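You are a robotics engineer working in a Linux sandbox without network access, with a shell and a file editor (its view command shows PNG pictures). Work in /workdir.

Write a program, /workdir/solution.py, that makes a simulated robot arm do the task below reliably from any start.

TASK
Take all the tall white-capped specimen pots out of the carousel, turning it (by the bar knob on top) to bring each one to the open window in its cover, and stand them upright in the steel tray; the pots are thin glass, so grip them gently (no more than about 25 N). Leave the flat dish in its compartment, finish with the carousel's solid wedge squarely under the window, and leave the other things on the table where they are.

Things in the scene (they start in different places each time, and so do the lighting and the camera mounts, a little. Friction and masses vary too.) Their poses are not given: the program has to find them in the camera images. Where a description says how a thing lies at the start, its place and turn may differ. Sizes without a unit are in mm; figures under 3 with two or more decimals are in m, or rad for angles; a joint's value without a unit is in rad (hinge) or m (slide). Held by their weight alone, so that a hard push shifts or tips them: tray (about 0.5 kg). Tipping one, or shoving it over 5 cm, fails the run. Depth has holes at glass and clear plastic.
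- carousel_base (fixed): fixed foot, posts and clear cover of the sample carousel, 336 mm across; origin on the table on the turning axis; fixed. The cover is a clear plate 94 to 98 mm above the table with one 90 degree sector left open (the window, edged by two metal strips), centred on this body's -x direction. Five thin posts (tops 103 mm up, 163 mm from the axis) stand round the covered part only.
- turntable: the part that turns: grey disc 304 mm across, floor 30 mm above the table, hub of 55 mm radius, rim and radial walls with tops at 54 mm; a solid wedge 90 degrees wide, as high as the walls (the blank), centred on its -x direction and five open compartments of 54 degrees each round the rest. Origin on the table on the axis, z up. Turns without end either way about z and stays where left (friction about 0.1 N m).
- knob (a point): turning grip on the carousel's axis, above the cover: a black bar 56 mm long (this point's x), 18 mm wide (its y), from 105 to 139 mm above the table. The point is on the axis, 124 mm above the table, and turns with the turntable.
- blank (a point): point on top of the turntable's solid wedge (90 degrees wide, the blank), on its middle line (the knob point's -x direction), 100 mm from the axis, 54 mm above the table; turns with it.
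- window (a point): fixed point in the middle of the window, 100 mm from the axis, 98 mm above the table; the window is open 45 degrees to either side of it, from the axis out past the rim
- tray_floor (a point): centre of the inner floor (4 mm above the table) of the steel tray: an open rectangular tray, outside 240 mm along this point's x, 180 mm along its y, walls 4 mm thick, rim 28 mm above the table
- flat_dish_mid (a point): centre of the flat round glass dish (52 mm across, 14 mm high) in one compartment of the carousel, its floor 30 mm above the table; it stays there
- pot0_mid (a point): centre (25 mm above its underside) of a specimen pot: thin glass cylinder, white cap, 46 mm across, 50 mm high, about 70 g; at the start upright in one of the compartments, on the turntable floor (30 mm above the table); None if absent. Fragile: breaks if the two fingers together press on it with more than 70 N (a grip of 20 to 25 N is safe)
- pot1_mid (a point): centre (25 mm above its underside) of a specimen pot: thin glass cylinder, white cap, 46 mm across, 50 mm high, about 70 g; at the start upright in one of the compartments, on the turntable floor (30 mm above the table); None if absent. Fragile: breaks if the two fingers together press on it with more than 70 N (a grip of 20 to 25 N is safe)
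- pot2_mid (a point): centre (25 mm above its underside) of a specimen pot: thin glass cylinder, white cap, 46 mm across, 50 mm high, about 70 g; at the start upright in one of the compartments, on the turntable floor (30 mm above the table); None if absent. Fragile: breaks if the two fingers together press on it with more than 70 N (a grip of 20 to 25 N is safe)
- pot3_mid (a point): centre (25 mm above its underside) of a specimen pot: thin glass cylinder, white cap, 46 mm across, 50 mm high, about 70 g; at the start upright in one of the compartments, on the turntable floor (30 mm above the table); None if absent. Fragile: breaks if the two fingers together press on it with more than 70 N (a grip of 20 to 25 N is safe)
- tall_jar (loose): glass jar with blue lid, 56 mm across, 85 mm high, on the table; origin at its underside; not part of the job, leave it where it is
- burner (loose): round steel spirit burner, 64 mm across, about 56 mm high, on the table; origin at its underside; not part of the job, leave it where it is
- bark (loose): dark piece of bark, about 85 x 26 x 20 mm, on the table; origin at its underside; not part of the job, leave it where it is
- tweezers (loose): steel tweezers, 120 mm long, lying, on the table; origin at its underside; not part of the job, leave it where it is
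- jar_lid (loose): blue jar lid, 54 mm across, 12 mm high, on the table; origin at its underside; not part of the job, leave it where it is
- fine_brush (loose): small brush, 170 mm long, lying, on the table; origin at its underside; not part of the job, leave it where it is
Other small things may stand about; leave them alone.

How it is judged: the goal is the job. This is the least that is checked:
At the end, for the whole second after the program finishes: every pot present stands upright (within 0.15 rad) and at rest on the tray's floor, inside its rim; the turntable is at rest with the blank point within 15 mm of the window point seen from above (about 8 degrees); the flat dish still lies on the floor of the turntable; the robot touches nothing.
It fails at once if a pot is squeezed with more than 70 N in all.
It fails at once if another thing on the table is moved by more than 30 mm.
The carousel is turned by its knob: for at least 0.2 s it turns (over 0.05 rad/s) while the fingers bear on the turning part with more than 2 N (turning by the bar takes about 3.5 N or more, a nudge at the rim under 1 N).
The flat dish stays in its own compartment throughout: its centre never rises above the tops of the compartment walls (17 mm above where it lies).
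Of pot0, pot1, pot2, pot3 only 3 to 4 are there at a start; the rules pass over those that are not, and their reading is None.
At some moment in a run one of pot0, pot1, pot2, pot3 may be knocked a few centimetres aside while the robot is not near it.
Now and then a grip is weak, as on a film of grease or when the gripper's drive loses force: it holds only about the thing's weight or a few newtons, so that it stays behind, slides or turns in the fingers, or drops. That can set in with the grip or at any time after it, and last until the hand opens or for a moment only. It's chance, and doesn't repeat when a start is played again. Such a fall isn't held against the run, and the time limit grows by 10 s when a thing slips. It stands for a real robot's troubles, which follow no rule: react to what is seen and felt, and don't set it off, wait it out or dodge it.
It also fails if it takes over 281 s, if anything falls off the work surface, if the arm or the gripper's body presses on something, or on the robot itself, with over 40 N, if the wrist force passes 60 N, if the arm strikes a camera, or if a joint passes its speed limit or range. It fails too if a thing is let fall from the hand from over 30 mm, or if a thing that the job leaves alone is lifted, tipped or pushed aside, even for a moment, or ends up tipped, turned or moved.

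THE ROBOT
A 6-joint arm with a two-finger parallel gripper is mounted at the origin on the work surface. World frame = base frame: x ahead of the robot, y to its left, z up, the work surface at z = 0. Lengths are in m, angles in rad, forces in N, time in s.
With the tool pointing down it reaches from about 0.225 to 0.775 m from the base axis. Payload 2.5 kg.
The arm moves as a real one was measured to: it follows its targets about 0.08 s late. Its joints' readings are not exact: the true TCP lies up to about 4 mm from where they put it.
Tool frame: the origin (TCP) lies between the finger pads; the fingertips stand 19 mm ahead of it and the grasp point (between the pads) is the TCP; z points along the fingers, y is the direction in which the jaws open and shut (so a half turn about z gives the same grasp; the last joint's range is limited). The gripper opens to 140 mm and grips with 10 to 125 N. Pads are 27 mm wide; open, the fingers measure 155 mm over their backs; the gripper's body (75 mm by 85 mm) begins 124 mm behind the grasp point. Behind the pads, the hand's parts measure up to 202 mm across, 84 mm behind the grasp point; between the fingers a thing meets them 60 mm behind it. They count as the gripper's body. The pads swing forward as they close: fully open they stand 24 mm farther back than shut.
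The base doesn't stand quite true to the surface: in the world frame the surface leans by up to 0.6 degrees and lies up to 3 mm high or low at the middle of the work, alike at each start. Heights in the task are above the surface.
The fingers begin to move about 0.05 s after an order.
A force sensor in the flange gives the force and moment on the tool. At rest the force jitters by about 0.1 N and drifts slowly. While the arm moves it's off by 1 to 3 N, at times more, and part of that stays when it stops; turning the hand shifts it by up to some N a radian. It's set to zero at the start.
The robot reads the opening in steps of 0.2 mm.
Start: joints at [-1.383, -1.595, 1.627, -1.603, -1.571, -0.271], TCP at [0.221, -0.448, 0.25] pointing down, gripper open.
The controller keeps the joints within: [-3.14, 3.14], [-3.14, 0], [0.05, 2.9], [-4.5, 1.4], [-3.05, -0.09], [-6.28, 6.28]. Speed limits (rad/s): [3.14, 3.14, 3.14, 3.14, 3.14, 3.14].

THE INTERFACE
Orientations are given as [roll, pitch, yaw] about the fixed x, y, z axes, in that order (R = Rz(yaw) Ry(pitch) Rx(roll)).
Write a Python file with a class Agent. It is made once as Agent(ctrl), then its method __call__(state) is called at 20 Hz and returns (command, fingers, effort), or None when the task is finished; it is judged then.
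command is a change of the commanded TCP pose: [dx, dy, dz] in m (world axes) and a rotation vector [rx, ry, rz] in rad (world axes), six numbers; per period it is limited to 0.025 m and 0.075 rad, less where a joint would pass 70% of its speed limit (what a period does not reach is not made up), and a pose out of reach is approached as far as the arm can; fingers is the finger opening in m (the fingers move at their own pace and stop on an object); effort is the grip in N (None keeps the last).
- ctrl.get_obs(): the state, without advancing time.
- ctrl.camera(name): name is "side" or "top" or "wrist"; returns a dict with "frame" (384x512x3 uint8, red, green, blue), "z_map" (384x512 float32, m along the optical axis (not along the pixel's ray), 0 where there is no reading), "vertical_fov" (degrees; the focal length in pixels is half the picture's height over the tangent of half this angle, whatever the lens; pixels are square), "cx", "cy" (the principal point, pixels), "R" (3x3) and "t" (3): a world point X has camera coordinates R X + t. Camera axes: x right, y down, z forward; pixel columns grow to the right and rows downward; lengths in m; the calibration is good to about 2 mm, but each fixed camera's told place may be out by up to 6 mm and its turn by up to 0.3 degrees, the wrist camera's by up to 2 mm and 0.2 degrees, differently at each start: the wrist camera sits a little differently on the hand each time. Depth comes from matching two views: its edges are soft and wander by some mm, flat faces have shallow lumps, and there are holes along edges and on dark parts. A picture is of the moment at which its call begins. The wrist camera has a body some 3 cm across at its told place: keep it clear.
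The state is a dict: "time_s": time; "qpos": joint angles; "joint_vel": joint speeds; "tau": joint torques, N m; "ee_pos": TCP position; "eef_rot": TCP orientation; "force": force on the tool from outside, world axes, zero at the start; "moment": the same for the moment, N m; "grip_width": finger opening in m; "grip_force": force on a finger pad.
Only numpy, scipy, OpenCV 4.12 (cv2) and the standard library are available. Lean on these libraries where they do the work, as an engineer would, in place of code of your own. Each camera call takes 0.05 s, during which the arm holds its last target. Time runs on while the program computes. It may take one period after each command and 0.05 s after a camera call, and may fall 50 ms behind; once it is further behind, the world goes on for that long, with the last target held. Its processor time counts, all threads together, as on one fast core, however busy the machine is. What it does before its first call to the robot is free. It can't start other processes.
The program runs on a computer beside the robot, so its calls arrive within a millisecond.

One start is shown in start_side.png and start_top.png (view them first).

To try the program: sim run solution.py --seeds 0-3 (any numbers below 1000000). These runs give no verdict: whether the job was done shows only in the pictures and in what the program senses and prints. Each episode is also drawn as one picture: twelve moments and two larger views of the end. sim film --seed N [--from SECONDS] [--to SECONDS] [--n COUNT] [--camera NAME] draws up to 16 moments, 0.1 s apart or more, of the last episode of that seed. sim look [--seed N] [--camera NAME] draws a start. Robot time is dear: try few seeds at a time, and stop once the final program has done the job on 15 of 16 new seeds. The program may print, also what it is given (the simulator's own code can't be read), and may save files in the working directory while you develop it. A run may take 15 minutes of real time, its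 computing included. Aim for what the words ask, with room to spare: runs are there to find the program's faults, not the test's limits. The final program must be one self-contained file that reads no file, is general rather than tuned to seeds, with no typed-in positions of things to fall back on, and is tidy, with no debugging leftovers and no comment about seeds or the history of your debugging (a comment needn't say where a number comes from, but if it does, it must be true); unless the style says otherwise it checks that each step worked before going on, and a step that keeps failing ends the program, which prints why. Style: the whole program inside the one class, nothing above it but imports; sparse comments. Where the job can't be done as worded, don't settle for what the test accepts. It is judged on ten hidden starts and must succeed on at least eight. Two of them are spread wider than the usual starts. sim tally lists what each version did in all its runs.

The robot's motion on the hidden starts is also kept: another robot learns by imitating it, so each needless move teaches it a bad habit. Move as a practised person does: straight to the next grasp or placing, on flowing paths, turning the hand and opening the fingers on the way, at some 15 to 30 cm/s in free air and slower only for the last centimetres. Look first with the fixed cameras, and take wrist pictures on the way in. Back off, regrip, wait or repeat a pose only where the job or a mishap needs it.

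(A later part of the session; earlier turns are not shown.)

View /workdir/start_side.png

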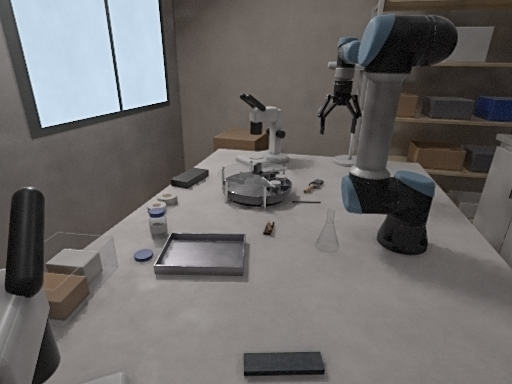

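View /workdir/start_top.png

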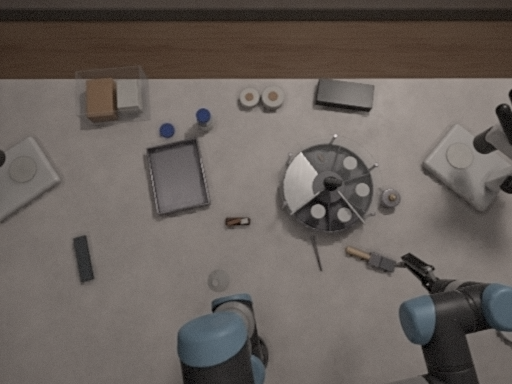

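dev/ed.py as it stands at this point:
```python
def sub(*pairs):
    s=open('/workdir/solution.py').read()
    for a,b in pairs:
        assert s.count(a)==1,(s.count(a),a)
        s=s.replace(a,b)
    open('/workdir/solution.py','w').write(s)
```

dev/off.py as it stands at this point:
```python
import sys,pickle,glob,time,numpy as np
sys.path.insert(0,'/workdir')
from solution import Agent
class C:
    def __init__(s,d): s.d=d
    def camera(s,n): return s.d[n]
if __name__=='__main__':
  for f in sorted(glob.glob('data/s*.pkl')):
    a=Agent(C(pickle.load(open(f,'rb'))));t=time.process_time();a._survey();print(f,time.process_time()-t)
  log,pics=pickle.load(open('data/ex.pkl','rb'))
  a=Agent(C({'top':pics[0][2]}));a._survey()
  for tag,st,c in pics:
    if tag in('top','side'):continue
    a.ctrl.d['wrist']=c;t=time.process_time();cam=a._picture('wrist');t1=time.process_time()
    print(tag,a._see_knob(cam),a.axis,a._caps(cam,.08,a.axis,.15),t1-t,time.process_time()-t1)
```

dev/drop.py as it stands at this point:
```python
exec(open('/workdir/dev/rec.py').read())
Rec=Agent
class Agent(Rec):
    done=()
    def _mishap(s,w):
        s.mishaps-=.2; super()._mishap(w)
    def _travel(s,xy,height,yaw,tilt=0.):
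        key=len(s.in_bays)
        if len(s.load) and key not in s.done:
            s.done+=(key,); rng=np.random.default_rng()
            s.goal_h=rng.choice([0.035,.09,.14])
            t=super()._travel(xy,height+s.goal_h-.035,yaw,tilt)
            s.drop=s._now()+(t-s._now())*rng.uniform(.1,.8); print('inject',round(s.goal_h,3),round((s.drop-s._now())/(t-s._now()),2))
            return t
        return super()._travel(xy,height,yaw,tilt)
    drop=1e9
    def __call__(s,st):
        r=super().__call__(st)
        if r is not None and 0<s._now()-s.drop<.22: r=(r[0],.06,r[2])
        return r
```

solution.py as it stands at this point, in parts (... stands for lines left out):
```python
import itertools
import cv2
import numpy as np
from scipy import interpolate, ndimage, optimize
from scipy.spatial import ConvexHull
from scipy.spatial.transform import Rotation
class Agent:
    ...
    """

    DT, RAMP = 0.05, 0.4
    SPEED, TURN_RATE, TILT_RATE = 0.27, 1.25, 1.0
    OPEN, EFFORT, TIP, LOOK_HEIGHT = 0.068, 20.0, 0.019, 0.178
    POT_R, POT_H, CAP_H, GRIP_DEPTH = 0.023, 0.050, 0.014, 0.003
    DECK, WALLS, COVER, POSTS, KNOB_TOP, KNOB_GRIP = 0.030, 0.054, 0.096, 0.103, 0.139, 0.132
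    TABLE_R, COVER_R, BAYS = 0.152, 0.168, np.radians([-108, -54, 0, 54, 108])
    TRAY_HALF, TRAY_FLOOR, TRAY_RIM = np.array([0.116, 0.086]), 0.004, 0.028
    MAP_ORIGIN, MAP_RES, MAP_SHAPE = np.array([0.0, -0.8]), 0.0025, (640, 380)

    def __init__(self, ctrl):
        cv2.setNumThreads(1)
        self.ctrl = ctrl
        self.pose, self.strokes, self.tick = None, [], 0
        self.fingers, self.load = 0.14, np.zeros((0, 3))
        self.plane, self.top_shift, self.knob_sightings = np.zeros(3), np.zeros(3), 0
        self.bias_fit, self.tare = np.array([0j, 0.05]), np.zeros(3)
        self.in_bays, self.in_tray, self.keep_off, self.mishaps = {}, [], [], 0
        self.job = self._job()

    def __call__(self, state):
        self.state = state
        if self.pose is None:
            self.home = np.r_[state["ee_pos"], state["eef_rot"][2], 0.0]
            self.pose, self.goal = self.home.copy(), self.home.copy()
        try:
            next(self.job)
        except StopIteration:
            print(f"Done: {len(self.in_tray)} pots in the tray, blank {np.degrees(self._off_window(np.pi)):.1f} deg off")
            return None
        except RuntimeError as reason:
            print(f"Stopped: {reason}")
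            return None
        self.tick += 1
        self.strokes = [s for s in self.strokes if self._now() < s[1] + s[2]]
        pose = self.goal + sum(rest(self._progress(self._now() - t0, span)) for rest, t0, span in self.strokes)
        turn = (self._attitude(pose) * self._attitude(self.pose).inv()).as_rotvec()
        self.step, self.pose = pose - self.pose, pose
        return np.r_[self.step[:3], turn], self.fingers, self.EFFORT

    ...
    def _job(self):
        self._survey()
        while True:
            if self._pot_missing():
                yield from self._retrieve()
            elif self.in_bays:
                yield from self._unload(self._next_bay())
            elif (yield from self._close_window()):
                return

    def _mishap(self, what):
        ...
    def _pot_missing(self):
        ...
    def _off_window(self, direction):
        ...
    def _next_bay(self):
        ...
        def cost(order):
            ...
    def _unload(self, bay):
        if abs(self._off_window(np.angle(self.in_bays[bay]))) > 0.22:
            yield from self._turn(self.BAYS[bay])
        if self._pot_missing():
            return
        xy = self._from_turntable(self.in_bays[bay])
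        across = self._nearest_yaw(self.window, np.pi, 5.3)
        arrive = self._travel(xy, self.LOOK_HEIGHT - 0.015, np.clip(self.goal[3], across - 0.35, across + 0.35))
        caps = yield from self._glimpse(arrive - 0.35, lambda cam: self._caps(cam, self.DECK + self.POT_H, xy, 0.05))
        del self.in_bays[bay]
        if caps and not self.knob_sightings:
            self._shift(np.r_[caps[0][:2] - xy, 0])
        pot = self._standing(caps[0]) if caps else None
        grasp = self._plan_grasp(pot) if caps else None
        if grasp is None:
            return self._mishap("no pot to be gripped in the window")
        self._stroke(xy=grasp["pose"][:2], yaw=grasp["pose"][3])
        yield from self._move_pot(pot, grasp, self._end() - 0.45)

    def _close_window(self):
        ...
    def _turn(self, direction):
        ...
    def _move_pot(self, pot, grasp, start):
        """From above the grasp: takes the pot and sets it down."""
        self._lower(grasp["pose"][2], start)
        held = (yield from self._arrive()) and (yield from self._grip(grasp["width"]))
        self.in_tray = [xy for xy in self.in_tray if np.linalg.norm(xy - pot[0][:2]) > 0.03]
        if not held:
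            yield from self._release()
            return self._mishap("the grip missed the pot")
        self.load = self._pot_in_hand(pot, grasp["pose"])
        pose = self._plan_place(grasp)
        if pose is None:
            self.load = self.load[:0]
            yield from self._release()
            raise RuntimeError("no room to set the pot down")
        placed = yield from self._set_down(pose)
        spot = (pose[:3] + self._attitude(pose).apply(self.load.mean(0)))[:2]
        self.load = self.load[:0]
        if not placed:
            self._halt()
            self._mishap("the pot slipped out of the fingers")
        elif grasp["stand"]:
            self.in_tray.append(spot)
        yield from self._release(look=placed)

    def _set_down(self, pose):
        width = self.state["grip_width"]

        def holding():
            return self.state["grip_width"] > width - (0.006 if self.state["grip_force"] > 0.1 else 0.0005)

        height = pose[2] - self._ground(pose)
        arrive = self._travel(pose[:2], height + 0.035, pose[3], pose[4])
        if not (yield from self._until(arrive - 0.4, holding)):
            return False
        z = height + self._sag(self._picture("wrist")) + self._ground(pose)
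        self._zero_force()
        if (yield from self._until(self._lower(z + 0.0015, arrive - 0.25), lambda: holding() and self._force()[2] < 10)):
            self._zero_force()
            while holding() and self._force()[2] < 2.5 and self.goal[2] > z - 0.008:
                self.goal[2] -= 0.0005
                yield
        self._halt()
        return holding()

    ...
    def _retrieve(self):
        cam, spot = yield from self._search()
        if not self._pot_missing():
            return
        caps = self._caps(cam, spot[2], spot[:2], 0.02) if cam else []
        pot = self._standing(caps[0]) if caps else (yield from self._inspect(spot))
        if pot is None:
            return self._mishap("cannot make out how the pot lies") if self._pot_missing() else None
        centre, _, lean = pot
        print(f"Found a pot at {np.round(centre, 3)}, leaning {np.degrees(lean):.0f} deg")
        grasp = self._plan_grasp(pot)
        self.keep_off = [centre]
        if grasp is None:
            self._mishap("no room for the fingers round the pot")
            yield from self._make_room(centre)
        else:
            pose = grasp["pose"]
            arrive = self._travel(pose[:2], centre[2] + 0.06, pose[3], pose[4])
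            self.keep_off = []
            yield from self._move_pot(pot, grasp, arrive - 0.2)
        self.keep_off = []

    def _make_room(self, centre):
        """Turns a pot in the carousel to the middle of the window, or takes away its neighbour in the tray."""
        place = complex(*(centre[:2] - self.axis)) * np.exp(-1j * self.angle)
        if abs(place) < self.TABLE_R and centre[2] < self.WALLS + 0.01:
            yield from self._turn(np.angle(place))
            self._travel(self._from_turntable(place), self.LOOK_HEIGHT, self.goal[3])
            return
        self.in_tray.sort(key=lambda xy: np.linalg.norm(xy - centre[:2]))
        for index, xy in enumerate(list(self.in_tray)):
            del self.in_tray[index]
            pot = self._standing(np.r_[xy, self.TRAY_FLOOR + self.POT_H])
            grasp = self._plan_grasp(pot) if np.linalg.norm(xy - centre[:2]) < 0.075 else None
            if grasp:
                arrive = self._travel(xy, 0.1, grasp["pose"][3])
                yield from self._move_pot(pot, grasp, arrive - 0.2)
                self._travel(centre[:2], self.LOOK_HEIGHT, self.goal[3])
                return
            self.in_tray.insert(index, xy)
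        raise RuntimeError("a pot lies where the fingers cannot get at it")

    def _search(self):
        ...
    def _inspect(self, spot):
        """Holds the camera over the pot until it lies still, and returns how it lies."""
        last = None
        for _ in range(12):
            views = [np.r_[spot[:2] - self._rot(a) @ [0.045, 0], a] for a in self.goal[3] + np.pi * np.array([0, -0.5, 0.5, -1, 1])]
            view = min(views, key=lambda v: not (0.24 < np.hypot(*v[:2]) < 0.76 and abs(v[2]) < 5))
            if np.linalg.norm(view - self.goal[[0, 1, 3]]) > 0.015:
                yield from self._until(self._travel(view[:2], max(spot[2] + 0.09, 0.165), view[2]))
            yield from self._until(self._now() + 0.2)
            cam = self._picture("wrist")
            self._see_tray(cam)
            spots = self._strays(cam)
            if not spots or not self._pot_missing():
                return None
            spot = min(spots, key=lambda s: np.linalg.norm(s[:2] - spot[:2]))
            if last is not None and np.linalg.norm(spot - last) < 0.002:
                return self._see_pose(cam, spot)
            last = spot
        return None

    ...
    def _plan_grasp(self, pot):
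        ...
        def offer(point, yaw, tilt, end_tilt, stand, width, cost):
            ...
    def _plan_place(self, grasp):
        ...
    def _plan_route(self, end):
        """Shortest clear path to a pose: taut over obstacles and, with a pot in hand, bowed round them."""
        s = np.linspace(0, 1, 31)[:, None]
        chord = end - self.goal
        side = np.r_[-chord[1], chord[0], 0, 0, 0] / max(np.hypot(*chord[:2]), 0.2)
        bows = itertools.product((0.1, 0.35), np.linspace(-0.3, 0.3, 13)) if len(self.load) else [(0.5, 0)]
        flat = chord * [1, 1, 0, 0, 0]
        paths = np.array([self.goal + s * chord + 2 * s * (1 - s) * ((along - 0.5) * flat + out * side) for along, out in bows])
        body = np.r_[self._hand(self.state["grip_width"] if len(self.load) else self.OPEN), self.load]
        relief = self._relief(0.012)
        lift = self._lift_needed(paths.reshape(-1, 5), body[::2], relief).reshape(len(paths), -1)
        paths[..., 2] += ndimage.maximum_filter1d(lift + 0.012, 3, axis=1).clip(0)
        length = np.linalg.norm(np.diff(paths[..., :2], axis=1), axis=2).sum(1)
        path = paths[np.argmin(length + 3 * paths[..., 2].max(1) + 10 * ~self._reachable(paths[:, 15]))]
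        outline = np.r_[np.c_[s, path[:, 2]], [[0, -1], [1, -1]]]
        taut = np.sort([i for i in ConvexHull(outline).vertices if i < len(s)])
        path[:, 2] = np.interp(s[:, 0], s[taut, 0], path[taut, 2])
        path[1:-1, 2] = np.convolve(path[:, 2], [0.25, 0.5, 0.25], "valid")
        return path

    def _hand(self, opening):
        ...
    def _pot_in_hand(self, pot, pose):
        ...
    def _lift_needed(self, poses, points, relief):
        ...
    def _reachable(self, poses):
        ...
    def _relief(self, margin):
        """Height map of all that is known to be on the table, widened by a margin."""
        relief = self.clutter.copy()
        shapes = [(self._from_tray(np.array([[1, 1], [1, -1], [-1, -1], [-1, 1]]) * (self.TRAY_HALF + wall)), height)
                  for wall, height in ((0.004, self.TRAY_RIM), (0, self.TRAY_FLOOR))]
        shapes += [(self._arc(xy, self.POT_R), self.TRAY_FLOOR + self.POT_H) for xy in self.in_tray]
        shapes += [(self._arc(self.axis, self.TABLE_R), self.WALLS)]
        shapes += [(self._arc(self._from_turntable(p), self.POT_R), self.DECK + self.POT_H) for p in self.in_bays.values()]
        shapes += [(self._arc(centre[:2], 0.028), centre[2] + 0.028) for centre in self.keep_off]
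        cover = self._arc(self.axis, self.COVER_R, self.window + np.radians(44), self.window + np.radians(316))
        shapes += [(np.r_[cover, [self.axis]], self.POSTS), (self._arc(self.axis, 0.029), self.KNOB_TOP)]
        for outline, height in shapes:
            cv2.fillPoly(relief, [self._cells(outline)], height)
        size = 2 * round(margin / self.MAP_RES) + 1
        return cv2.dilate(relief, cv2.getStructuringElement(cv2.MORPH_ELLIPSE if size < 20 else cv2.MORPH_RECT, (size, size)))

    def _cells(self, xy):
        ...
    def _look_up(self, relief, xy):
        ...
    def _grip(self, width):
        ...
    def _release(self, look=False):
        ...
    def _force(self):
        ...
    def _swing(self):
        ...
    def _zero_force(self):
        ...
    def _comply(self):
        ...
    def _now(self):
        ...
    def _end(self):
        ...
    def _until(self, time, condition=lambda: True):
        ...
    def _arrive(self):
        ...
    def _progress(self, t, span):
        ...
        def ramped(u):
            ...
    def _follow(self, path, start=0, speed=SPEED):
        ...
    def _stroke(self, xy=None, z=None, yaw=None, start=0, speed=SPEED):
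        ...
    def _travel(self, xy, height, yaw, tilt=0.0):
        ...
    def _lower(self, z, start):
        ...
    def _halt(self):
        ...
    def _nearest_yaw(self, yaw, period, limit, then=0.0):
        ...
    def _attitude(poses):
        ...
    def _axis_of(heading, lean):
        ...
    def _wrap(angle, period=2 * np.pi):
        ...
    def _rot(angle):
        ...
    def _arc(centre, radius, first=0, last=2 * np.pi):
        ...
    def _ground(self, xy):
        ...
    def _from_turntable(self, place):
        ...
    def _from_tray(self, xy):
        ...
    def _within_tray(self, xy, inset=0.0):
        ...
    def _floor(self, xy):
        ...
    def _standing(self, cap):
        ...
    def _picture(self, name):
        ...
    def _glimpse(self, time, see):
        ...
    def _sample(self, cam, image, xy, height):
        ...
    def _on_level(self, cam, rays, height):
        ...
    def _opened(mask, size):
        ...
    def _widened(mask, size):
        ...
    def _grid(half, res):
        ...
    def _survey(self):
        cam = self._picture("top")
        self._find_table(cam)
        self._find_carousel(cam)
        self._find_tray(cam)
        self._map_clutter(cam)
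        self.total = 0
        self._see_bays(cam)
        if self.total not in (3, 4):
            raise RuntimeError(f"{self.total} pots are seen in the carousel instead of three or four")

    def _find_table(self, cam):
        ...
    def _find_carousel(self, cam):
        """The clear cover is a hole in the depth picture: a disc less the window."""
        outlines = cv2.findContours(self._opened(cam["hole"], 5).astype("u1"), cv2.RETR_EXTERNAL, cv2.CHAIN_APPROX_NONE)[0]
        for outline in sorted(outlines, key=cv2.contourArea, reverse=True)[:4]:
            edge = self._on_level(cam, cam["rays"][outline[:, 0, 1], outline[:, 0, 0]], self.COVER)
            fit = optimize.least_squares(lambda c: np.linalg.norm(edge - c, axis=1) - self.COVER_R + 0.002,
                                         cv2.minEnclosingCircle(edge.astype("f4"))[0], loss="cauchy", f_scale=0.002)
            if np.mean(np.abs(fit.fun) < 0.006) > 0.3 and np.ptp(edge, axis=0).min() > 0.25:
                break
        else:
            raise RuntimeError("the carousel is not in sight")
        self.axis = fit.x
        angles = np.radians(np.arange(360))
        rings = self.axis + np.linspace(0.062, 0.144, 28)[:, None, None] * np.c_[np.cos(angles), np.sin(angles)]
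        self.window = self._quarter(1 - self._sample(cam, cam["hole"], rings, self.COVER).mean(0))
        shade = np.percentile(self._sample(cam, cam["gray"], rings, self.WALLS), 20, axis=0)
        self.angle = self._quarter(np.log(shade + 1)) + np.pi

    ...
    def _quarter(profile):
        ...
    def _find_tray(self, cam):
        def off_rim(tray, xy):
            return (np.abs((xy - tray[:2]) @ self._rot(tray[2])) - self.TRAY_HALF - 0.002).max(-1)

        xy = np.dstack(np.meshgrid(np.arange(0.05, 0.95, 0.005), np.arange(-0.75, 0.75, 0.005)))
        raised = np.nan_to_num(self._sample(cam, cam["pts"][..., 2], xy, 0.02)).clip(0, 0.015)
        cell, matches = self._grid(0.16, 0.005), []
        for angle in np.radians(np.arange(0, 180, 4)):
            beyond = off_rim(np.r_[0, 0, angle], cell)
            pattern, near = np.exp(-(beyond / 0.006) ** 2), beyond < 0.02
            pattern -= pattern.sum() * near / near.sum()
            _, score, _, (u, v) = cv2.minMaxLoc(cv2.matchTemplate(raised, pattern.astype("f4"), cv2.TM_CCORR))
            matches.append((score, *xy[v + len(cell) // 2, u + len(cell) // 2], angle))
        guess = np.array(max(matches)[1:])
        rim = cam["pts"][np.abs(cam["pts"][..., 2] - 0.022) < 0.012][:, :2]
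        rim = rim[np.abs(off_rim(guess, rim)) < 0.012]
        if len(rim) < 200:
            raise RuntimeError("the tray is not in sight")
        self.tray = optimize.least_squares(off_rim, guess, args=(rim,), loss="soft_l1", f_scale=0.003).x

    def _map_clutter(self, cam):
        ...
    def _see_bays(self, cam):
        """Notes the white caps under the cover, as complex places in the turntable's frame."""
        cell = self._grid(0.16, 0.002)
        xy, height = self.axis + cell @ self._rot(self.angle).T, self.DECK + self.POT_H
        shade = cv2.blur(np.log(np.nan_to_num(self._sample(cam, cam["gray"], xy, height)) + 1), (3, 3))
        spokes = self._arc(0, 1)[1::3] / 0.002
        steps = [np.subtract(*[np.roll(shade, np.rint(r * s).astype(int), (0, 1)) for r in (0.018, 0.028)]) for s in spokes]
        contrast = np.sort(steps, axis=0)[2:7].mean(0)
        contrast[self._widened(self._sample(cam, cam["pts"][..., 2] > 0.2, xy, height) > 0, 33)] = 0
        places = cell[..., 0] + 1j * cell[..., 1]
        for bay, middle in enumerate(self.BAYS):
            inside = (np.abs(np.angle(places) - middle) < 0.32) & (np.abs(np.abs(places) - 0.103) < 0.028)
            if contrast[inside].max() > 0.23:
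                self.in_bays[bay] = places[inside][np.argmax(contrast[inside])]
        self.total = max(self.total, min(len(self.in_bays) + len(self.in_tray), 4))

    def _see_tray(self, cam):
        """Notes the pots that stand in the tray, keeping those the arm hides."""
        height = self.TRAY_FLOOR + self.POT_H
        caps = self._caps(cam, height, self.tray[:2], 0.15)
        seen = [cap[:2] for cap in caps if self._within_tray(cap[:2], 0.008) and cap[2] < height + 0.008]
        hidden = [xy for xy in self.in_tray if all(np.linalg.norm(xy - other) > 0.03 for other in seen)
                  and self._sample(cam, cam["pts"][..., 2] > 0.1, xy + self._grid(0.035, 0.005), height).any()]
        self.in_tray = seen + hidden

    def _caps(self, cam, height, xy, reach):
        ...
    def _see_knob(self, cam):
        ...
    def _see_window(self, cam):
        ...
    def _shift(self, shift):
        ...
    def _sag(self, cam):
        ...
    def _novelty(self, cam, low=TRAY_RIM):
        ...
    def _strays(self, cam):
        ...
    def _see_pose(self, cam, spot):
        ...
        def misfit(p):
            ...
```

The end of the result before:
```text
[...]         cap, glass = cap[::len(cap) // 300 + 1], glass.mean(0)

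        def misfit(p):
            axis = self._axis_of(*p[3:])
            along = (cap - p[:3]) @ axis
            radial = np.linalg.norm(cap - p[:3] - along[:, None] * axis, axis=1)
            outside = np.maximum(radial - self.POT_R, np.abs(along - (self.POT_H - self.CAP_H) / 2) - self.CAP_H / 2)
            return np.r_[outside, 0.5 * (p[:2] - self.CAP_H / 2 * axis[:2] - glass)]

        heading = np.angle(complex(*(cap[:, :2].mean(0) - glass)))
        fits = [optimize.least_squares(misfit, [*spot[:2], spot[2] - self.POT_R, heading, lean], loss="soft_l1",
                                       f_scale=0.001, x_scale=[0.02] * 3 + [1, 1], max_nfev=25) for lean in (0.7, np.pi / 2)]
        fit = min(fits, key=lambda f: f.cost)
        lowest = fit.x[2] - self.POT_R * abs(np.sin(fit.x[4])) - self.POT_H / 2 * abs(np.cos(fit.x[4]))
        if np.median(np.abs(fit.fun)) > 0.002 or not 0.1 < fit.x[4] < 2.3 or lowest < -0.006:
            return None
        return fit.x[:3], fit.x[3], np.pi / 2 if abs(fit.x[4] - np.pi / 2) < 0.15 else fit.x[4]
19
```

```bash
cd /workdir; cat > dev/e8.py <<'E'
from ed import sub
sub(('''        self._lower(grasp["pose"][2], start)
''','''        yield from self._until(start)
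        self._lower(grasp["pose"][2], start)
'''),
('''        self.in_tray = seen + hidden
''','''        self.in_tray = seen + hidden[:max(self.total - len(self.in_bays) - len(seen), 0)]
'''),
('''        path = paths[np.argmin(length + 3 * paths[..., 2].max(1) + 10 * ~self._reachable(paths[:, 15]))]
''','''        unreachable = ~self._reachable(paths.reshape(-1, 5)).reshape(len(paths), -1)
        path = paths[np.argmin(length + 3 * paths[..., 2].max(1) + unreachable.sum(1))]
'''),
('''            print(f"Done: {len(self.in_tray)} pots in the tray, blank {np.degrees(self._off_window(np.pi)):.1f} deg off")
''','''            off = np.degrees(abs(self._off_window(np.pi)))
            print(f"Done: {len(self.in_tray)} pots in the tray, blank {off:.1f} deg off the window")
'''),
('''        if not self._pot_missing():
            return
        caps = self._caps(cam, spot[2]''','''        if not self._pot_missing():
            return
        caps = self._caps(cam, spot[2]'''),
('''            return self._mishap("cannot make out how the pot lies") if self._pot_missing() else None
''','''            if self._pot_missing():
                self._mishap("cannot make out how the pot lies")
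            return
'''),
('''        if (yield from self._until(self._lower(z + 0.0015, arrive - 0.25), lambda: holding() and self._force()[2] < 10)):
''','''        lowered = self._lower(z + 0.0015, arrive - 0.25)
        if (yield from self._until(lowered, lambda: holding() and self._force()[2] < 10)):
'''),
('''            views = [np.r_[spot[:2] - self._rot(a) @ [0.045, 0], a] for a in self.goal[3] + np.pi * np.array([0, -0.5, 0.5, -1, 1])]
''','''            yaws = self.goal[3] + np.radians([0, -90, 90, -180, 180])
            views = [np.r_[spot[:2] - self._rot(yaw) @ [0.045, 0], yaw] for yaw in yaws]
'''),
("self.in_bays, self.in_tray, self.keep_off, self.mishaps = {}, [], [], 0","self.in_bays, self.in_tray, self.keep_off = {}, [], []\n        self.total, self.mishaps = 0, 0"),
("        self.total = 0\n        self._see_bays(cam)","        self._see_bays(cam)"),
("TABLE_R, COVER_R, BAYS","DISC_R, COVER_R, BAYS"),
("abs(place) < self.TABLE_R","abs(place) < self.DISC_R"),
("self._arc(self.axis, self.TABLE_R)","self._arc(self.axis, self.DISC_R)"),
)
E
python3 dev/e8.py; awk 'length>120{print NR": "$0}' solution.py
cat > dev/off5.py <<'E'
import sys,pickle,numpy as np,glob,re
src=open('/workdir/solution.py').read()
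src=src.replace("            if contrast[inside].max() > 0.23:","            self.cs=getattr(self,'cs',[])+[contrast[inside].max()]\n            if contrast[inside].max() > 0.23:")
src=src.replace("        guess = np.array(max(matches)[1:])","        guess = np.array(max(matches)[1:]); self.ts=(max(matches)[0],max([m[0] for m in matches if np.hypot(m[1]-guess[0],m[2]-guess[1])>.15]+[0]))")
src=src.replace("        self.angle = self._quarter(np.log(shade + 1)) + np.pi","        self.angle = self._quarter(np.log(shade + 1)) + np.pi; b=ndimage.uniform_filter1d(np.log(shade+1),91,mode='wrap'); self.wc=b.max()-np.roll(b,-b.argmax())[90:270].max()")
exec(src)
from off import C
seen=set()
for f in sorted(glob.glob('logs/*')):
    log,pics=pickle.load(open(f,'rb'))
    a=Agent(C({'top':pics[0][2]}));a._survey();k=tuple(a.axis.round(2))
    if k in seen: continue
    seen.add(k);c=np.array(a.cs);later=[]
    print(f,a.axis.round(2),'%.0f'%np.degrees(a.window),a.tray.round(2),'pot %.2f none %.2f wedge %.2f tray %.1f/%.1f'%(c[c>.23].min(),c[c<.23].max(),a.wc,*a.ts))
E
python3 dev/off5.py
cat > dev/drop.py <<'E'
exec(open('/workdir/dev/rec.py').read())
Rec=Agent
class Agent(Rec):
    done=(); drop=1e9
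    def _travel(s,xy,height,yaw,tilt=0.):
        key=len(s.in_bays); t=super()._travel(xy,height,yaw,tilt)
        if len(s.load) and key not in s.done:
            s.done+=(key,); rng=np.random.default_rng()
            f=[rng.uniform(0.02,.08),rng.uniform(.3,.7),rng.uniform(.85,1.1),rng.uniform(.08,.2)][len(s.done)-1]
            s.drop=s._now()+(t-s._now())*f; print('inject',round(f,2))
        return t
    def __call__(s,st):
        r=super().__call__(st)
        if r is not None and 0<s._now()-s.drop<.27 and len(s.load): r=(r[0],.048,r[2])
        return r
E
sim run dev/drop.py --seeds 24-26; sim tally | tail -3
```

```text
296:                     offer(neck + [0, 0, rise], yaw, side * tilt, side * (tilt - lean), True, across, 2 * less + 30 * rise)
343:         paths = np.array([self.goal + s * chord + 2 * s * (1 - s) * ((along - 0.5) * flat + out * side) for along, out in bows])
360:         pads = itertools.product(np.linspace(-0.0135, 0.0135, 4), (half, half + 0.008), np.linspace(self.TIP - 0.002, -0.035, 5))
370:         rims = np.array([[self.POT_R * np.cos(a), self.POT_R * np.sin(a), h * self.POT_H / 2] for h in (-1, 1) for a in angles])
390:         shapes += [(self._arc(self._from_turntable(p), self.POT_R), self.DECK + self.POT_H) for p in self.in_bays.values()]
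397:         return cv2.dilate(relief, cv2.getStructuringElement(cv2.MORPH_ELLIPSE if size < 20 else cv2.MORPH_RECT, (size, size)))
486:         times = np.c_[np.linalg.norm(steps[:, :3], axis=1) / speed, steps[:, 3:] / [self.TURN_RATE, self.TILT_RATE]].max(1)
535:         return Rotation.from_euler("xyz", np.stack([np.full_like(poses[..., 4], np.pi), poses[..., 4], poses[..., 3]], -1))
593:         return {"pts": pts, "rays": rays, "gray": gray, "neutral": neutral, "hole": depth == 0, "lens": lens, "eye": eye}
649:         outlines = cv2.findContours(self._opened(cam["hole"], 5).astype("u1"), cv2.RETR_EXTERNAL, cv2.CHAIN_APPROX_NONE)[0]
699:         glass[glass] = np.linalg.norm(self._on_level(cam, cam["rays"][glass], self.COVER) - self.axis, axis=1) > self.COVER_R + 0.012
717:         steps = [np.subtract(*[np.roll(shade, np.rint(r * s).astype(int), (0, 1)) for r in (0.018, 0.028)]) for s in spokes]
762:         near = (np.abs(pts[..., 2] - self.KNOB_TOP) < 0.013) & (np.hypot(*(pts[..., :2] - self.axis.astype("f4")).T).T < 0.05)
780:         x, y = ((cam["pts"][np.abs(cam["pts"][..., 2] - self.COVER - 0.003) < 0.005, :2] - self.axis) @ self._rot(self.window)).T
828:             if 3e-4 < area < 6e-3 and min(cv2.minAreaRect(xy.astype("f4"))[1]) > 0.009 and 0.2 < np.hypot(*xy.mean(0)) < 0.8:
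859:                                        f_scale=0.001, x_scale=[0.02] * 3 + [1, 1], max_nfev=25) for lean in (0.7, np.pi / 2)]
logs/15436_3552.pkl [ 0.63 -0.04] 152 [ 0.57  0.4  -0.01] pot 0.57 none 0.12 wedge 0.43 tray 2.6/1.3
logs/15436_3553.pkl [0.59 0.02] 206 [0.45 0.4  0.33] pot 0.47 none 0.08 wedge 0.29 tray 2.5/0.9
logs/15602_6041.pkl [ 0.59 -0.05] 157 [0.57 0.33 0.03] pot 0.61 none 0.09 wedge 0.43 tray 2.3/1.1
logs/15602_6042.pkl [ 0.49 -0.23] 185 [0.47 0.21 2.99] pot 0.49 none 0.08 wedge 0.40 tray 2.0/1.0
logs/15602_6044.pkl [ 0.55 -0.13] 156 [ 0.57  0.27 -0.02] pot 0.43 none 0.17 wedge 0.42 tray 2.1/1.0
logs/15827_10824.pkl [ 0.58 -0.05] 168 [0.5  0.38 0.24] pot 0.58 none 0.13 wedge 0.49 tray 2.4/1.1
logs/15827_10825.pkl [ 0.51 -0.17] 164 [0.49 0.23 3.04] pot 0.54 none 0.09 wedge 0.48 tray 2.3/1.0
logs/16247_13659.pkl [ 0.47 -0.25] 153 [0.6  0.28 0.13] pot 0.50 none 0.15 wedge 0.31 tray 2.3/1.0
logs/16248_13656.pkl [ 0.59 -0.15] 197 [0.4  0.24 0.18] pot 0.44 none 0.11 wedge 0.33 tray 1.8/0.9
logs/16248_13660.pkl [ 0.58 -0.22] 159 [0.53 0.31 2.94] pot 0.36 none 0.07 wedge 0.30 tray 2.2/1.3
logs/16248_13661.pkl [ 0.51 -0.24] 196 [0.54 0.39 2.79] pot 0.45 none 0.07 wedge 0.36 tray 2.4/1.1
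logs/16959_7731.pkl [ 0.57 -0.2 ] 166 [0.6  0.37 0.18] pot 0.45 none 0.11 wedge 0.48 tray 2.2/1.0
logs/16959_7733.pkl [ 0.6  -0.08] 154 [0.42 0.2  2.77] pot 0.48 none 0.07 wedge 0.38 tray 2.1/0.9
logs/17291_18557.pkl [ 0.6  -0.13] 172 [0.52 0.27 0.33] pot 0.48 none 0.09 wedge 0.48 tray 2.4/0.9
logs/17291_18559.pkl [ 0.59 -0.12] 172 [0.4  0.36 0.  ] pot 0.45 none 0.07 wedge 0.35 tray 2.2/0.9
logs/17291_18561.pkl [ 0.53 -0.07] 156 [0.53 0.36 0.11] pot 0.33 none 0.11 wedge 0.26 tray 2.3/0.9
logs/17291_18562.pkl [0.52 0.03] 155 [ 0.6   0.31 -0.02] pot 0.52 none 0.07 wedge 0.41 tray 2.2/1.1
logs/17392_23763.pkl [ 0.58 -0.24] 182 [0.49 0.27 0.17] pot 0.42 none 0.08 wedge 0.34 tray 2.0/1.2
logs/17419_25010.pkl [ 0.54 -0.13] 157 [0.58 0.38 2.89] pot 0.34 none 0.08 wedge 0.57 tray 2.3/1.1
logs/17433_25684.pkl [ 0.57 -0.24] 189 [0.49 0.36 3.06] pot 0.55 none 0.09 wedge 0.37 tray 2.3/1.0
logs/17445_26167.pkl [ 0.56 -0.06] 158 [0.44 0.34 2.85] pot 0.47 none 0.08 wedge 0.64 tray 2.3/0.9
seed 24: ran (44.35 s)
  peaks (forces smoothed over 0.04 s; joint_speed as a share of its limit): {'wrist_N': 49.1, 'joint_speed': 0.46}
  printed:
    LOG 17697_2031
    inject 0.07
    6.2 s: the pot slipped out of the fingers
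    Found a pot at [ 0.462 -0.209  0.055], leaning 0 deg
    inject 0.49
    22.6 s: the pot slipped out of the fingers
    Found a pot at [0.425 0.033 0.026], leaning 0 deg
    inject 0.97
    Done: 3 pots in the tray, blank 2.0 deg off the window
seed 25: stopped at 35.78 s: the force at the wrist passed 60 N (35.78 s)
  peaks (forces smoothed over 0.04 s; joint_speed as a share of its limit): {'wrist_N': 66.72, 'joint_speed': 0.45}
  printed:
    LOG 17697_2033
    inject 0.02
    6.5 s: the pot slipped out of the fingers
    Found a pot at [ 0.46  -0.209  0.055], leaning 0 deg
    inject 0.35
    18.8 s: the pot slipped out of the fingers
    Found a pot at [ 0.439 -0.034  0.022], leaning 90 deg
    inject 0.86
seed 26: stopped at 41.03 s: the force at the wrist passed 60 N (41.03 s)
  peaks (forces smoothed over 0.04 s; joint_speed as a share of its limit): {'wrist_N': 63.86, 'joint_speed': 0.49}
  printed:
    LOG 17697_2034
    inject 0.07
    2.9 s: the pot slipped out of the fingers
    Found a pot at [ 0.393 -0.255  0.054], leaning 0 deg
    inject 0.67
    17.2 s: the pot slipped out of the fingers
    Found a pot at [0.448 0.179 0.023], leaning 90 deg
    inject 0.96
seed 24 drawn, picture: /workdir/pics/film_37_24.png
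seed 25 drawn, picture: /workdir/pics/film_37_25.png
seed 26 drawn, picture: /workdir/pics/film_37_26.png
3 run
version 8, dev/rec.py: 8 runs, on seeds 16-23; peak wrist force 11 N, highest fall 0 mm, largest shift of a thing to be left alone 0 mm
version 9, dev/drop.py: 3 runs, on seeds 24-26; peak wrist force 67 N, highest fall 49 mm, largest shift of a thing to be left alone 2 mm
The program as it stands hasn't run.
```

```bash
cd /workdir; python3 - <<'E'
import pickle,numpy as np
log,_=pickle.load(open('logs/17697_2031.pkl','rb'))
F=[np.linalg.norm(l[3]) for l in log];i=int(np.argmax(F))
for st,w,p,f in log[i-18:i+10]: print('%.2f'%st['time_s'],(st['ee_pos']*1e3).round(1),round(p[2]*1e3,1),f.round(1),w,st['grip_width'],round(st['grip_force'],1))
E
sim film --seed 25 --from 34.7 --to 35.78 --n 8 --camera wrist
```

```text
37.00 [500.6  73.4  93.2] 91.8 [ 0.6 -0.2  0.1] 0.026 0.04485 19.8
37.05 [511.1  81.9  92.6] 91.2 [ 1.1 -0.3 -0.3] 0.026 0.04485 19.8
37.10 [521.8  90.2  92.1] 90.7 [ 1.5 -0.4  0.2] 0.026 0.04485 19.8
37.15 [532.5  98.3  91.5] 90.1 [ 1.1 -1.5  1. ] 0.026 0.04485 19.8
37.20 [543.4 106.3  90.9] 89.6 [ 1.  -0.7 -1.6] 0.026 0.04485 19.8
37.25 [554.4 114.1  90.4] 89.1 [-0.4 -0.  -0.9] 0.026 0.04485 19.8
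37.30 [565.5 121.8  89.9] 88.6 [-0.7  0.2 -0.7] 0.026 0.04485 19.8
37.35 [576.7 129.4  89.3] 88.1 [ 0.  -0.7 -1.1] 0.026 0.04485 19.8
37.40 [587.9 136.8  88.8] 87.6 [-0.  -2.2 -1.1] 0.026 0.04485 19.8
37.45 [599.3 144.1  88.3] 87.2 [0. 0. 0.] 0.026 0.04485 19.8
37.55 [614.9 154.1  87.4] 86.8 [-2.7  0.1 -0.1] 0.026 0.04485 19.8
37.60 [622.3 158.7  87.1] 86.3 [-1.8  1.5 -1. ] 0.026 0.04485 19.8
37.65 [631.3 164.   87. ] 84.4 [-0.8  1.8 -0.4] 0.026 0.04485 19.8
37.70 [639.2 168.7  86.4] 79.8 [ 0.7  2.2 -0.2] 0.026 0.04485 19.8
37.75 [645.2 172.3  84.8] 73.3 [0.8 2.4 0.3] 0.026 0.04485 19.8
37.80 [649.2 174.7  81.2] 66.4 [0.6 2.8 0.5] 0.026 0.04485 19.8
37.85 [651.2 175.9  75.7] 60.9 [0.5 2.1 1.5] 0.026 0.04784 0.0
37.90 [651.9 176.5  69.2] 68.9 [-9.2  1.6 50.3] 0.068 0.04807 32.4
37.95 [653.9 177.7  68.3] 68.9 [-6.   6.9 52.9] 0.068 0.04807 26.9
38.05 [652.3 176.6  68.9] 69.2 [-0.7  1.3  1.2] 0.068 0.06739 0.0
38.10 [652.2 176.5  69. ] 71.4 [-0.3  1.5  1.2] 0.068 0.06808 0.0
38.15 [652.  176.4  69.3] 75.5 [-0.3  1.6  0.2] 0.068 0.06808 0.0
38.20 [651.8 176.   70.8] 80.3 [-0.7  1.8 -0.6] 0.068 0.06808 0.0
38.25 [651.4 174.7  73.9] 83.9 [-0.4  2.9 -0.4] 0.068 0.06808 0.0
38.30 [650.8 171.7  78.1] 86.4 [-0.5  3.5  0.6] 0.068 0.06808 0.0
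38.35 [649.7 166.5  82.1] 89.1 [-0.4  3.5  1.2] 0.068 0.06808 0.0
38.40 [648.1 159.   85.3] 92.0 [-0.7  4.  -0.2] 0.068 0.06808 0.0
38.45 [645.8 149.2  88. ] 95.2 [-1.7  3.   0.6] 0.068 0.06808 0.0
picture: /workdir/pics/part_2_25.png
```

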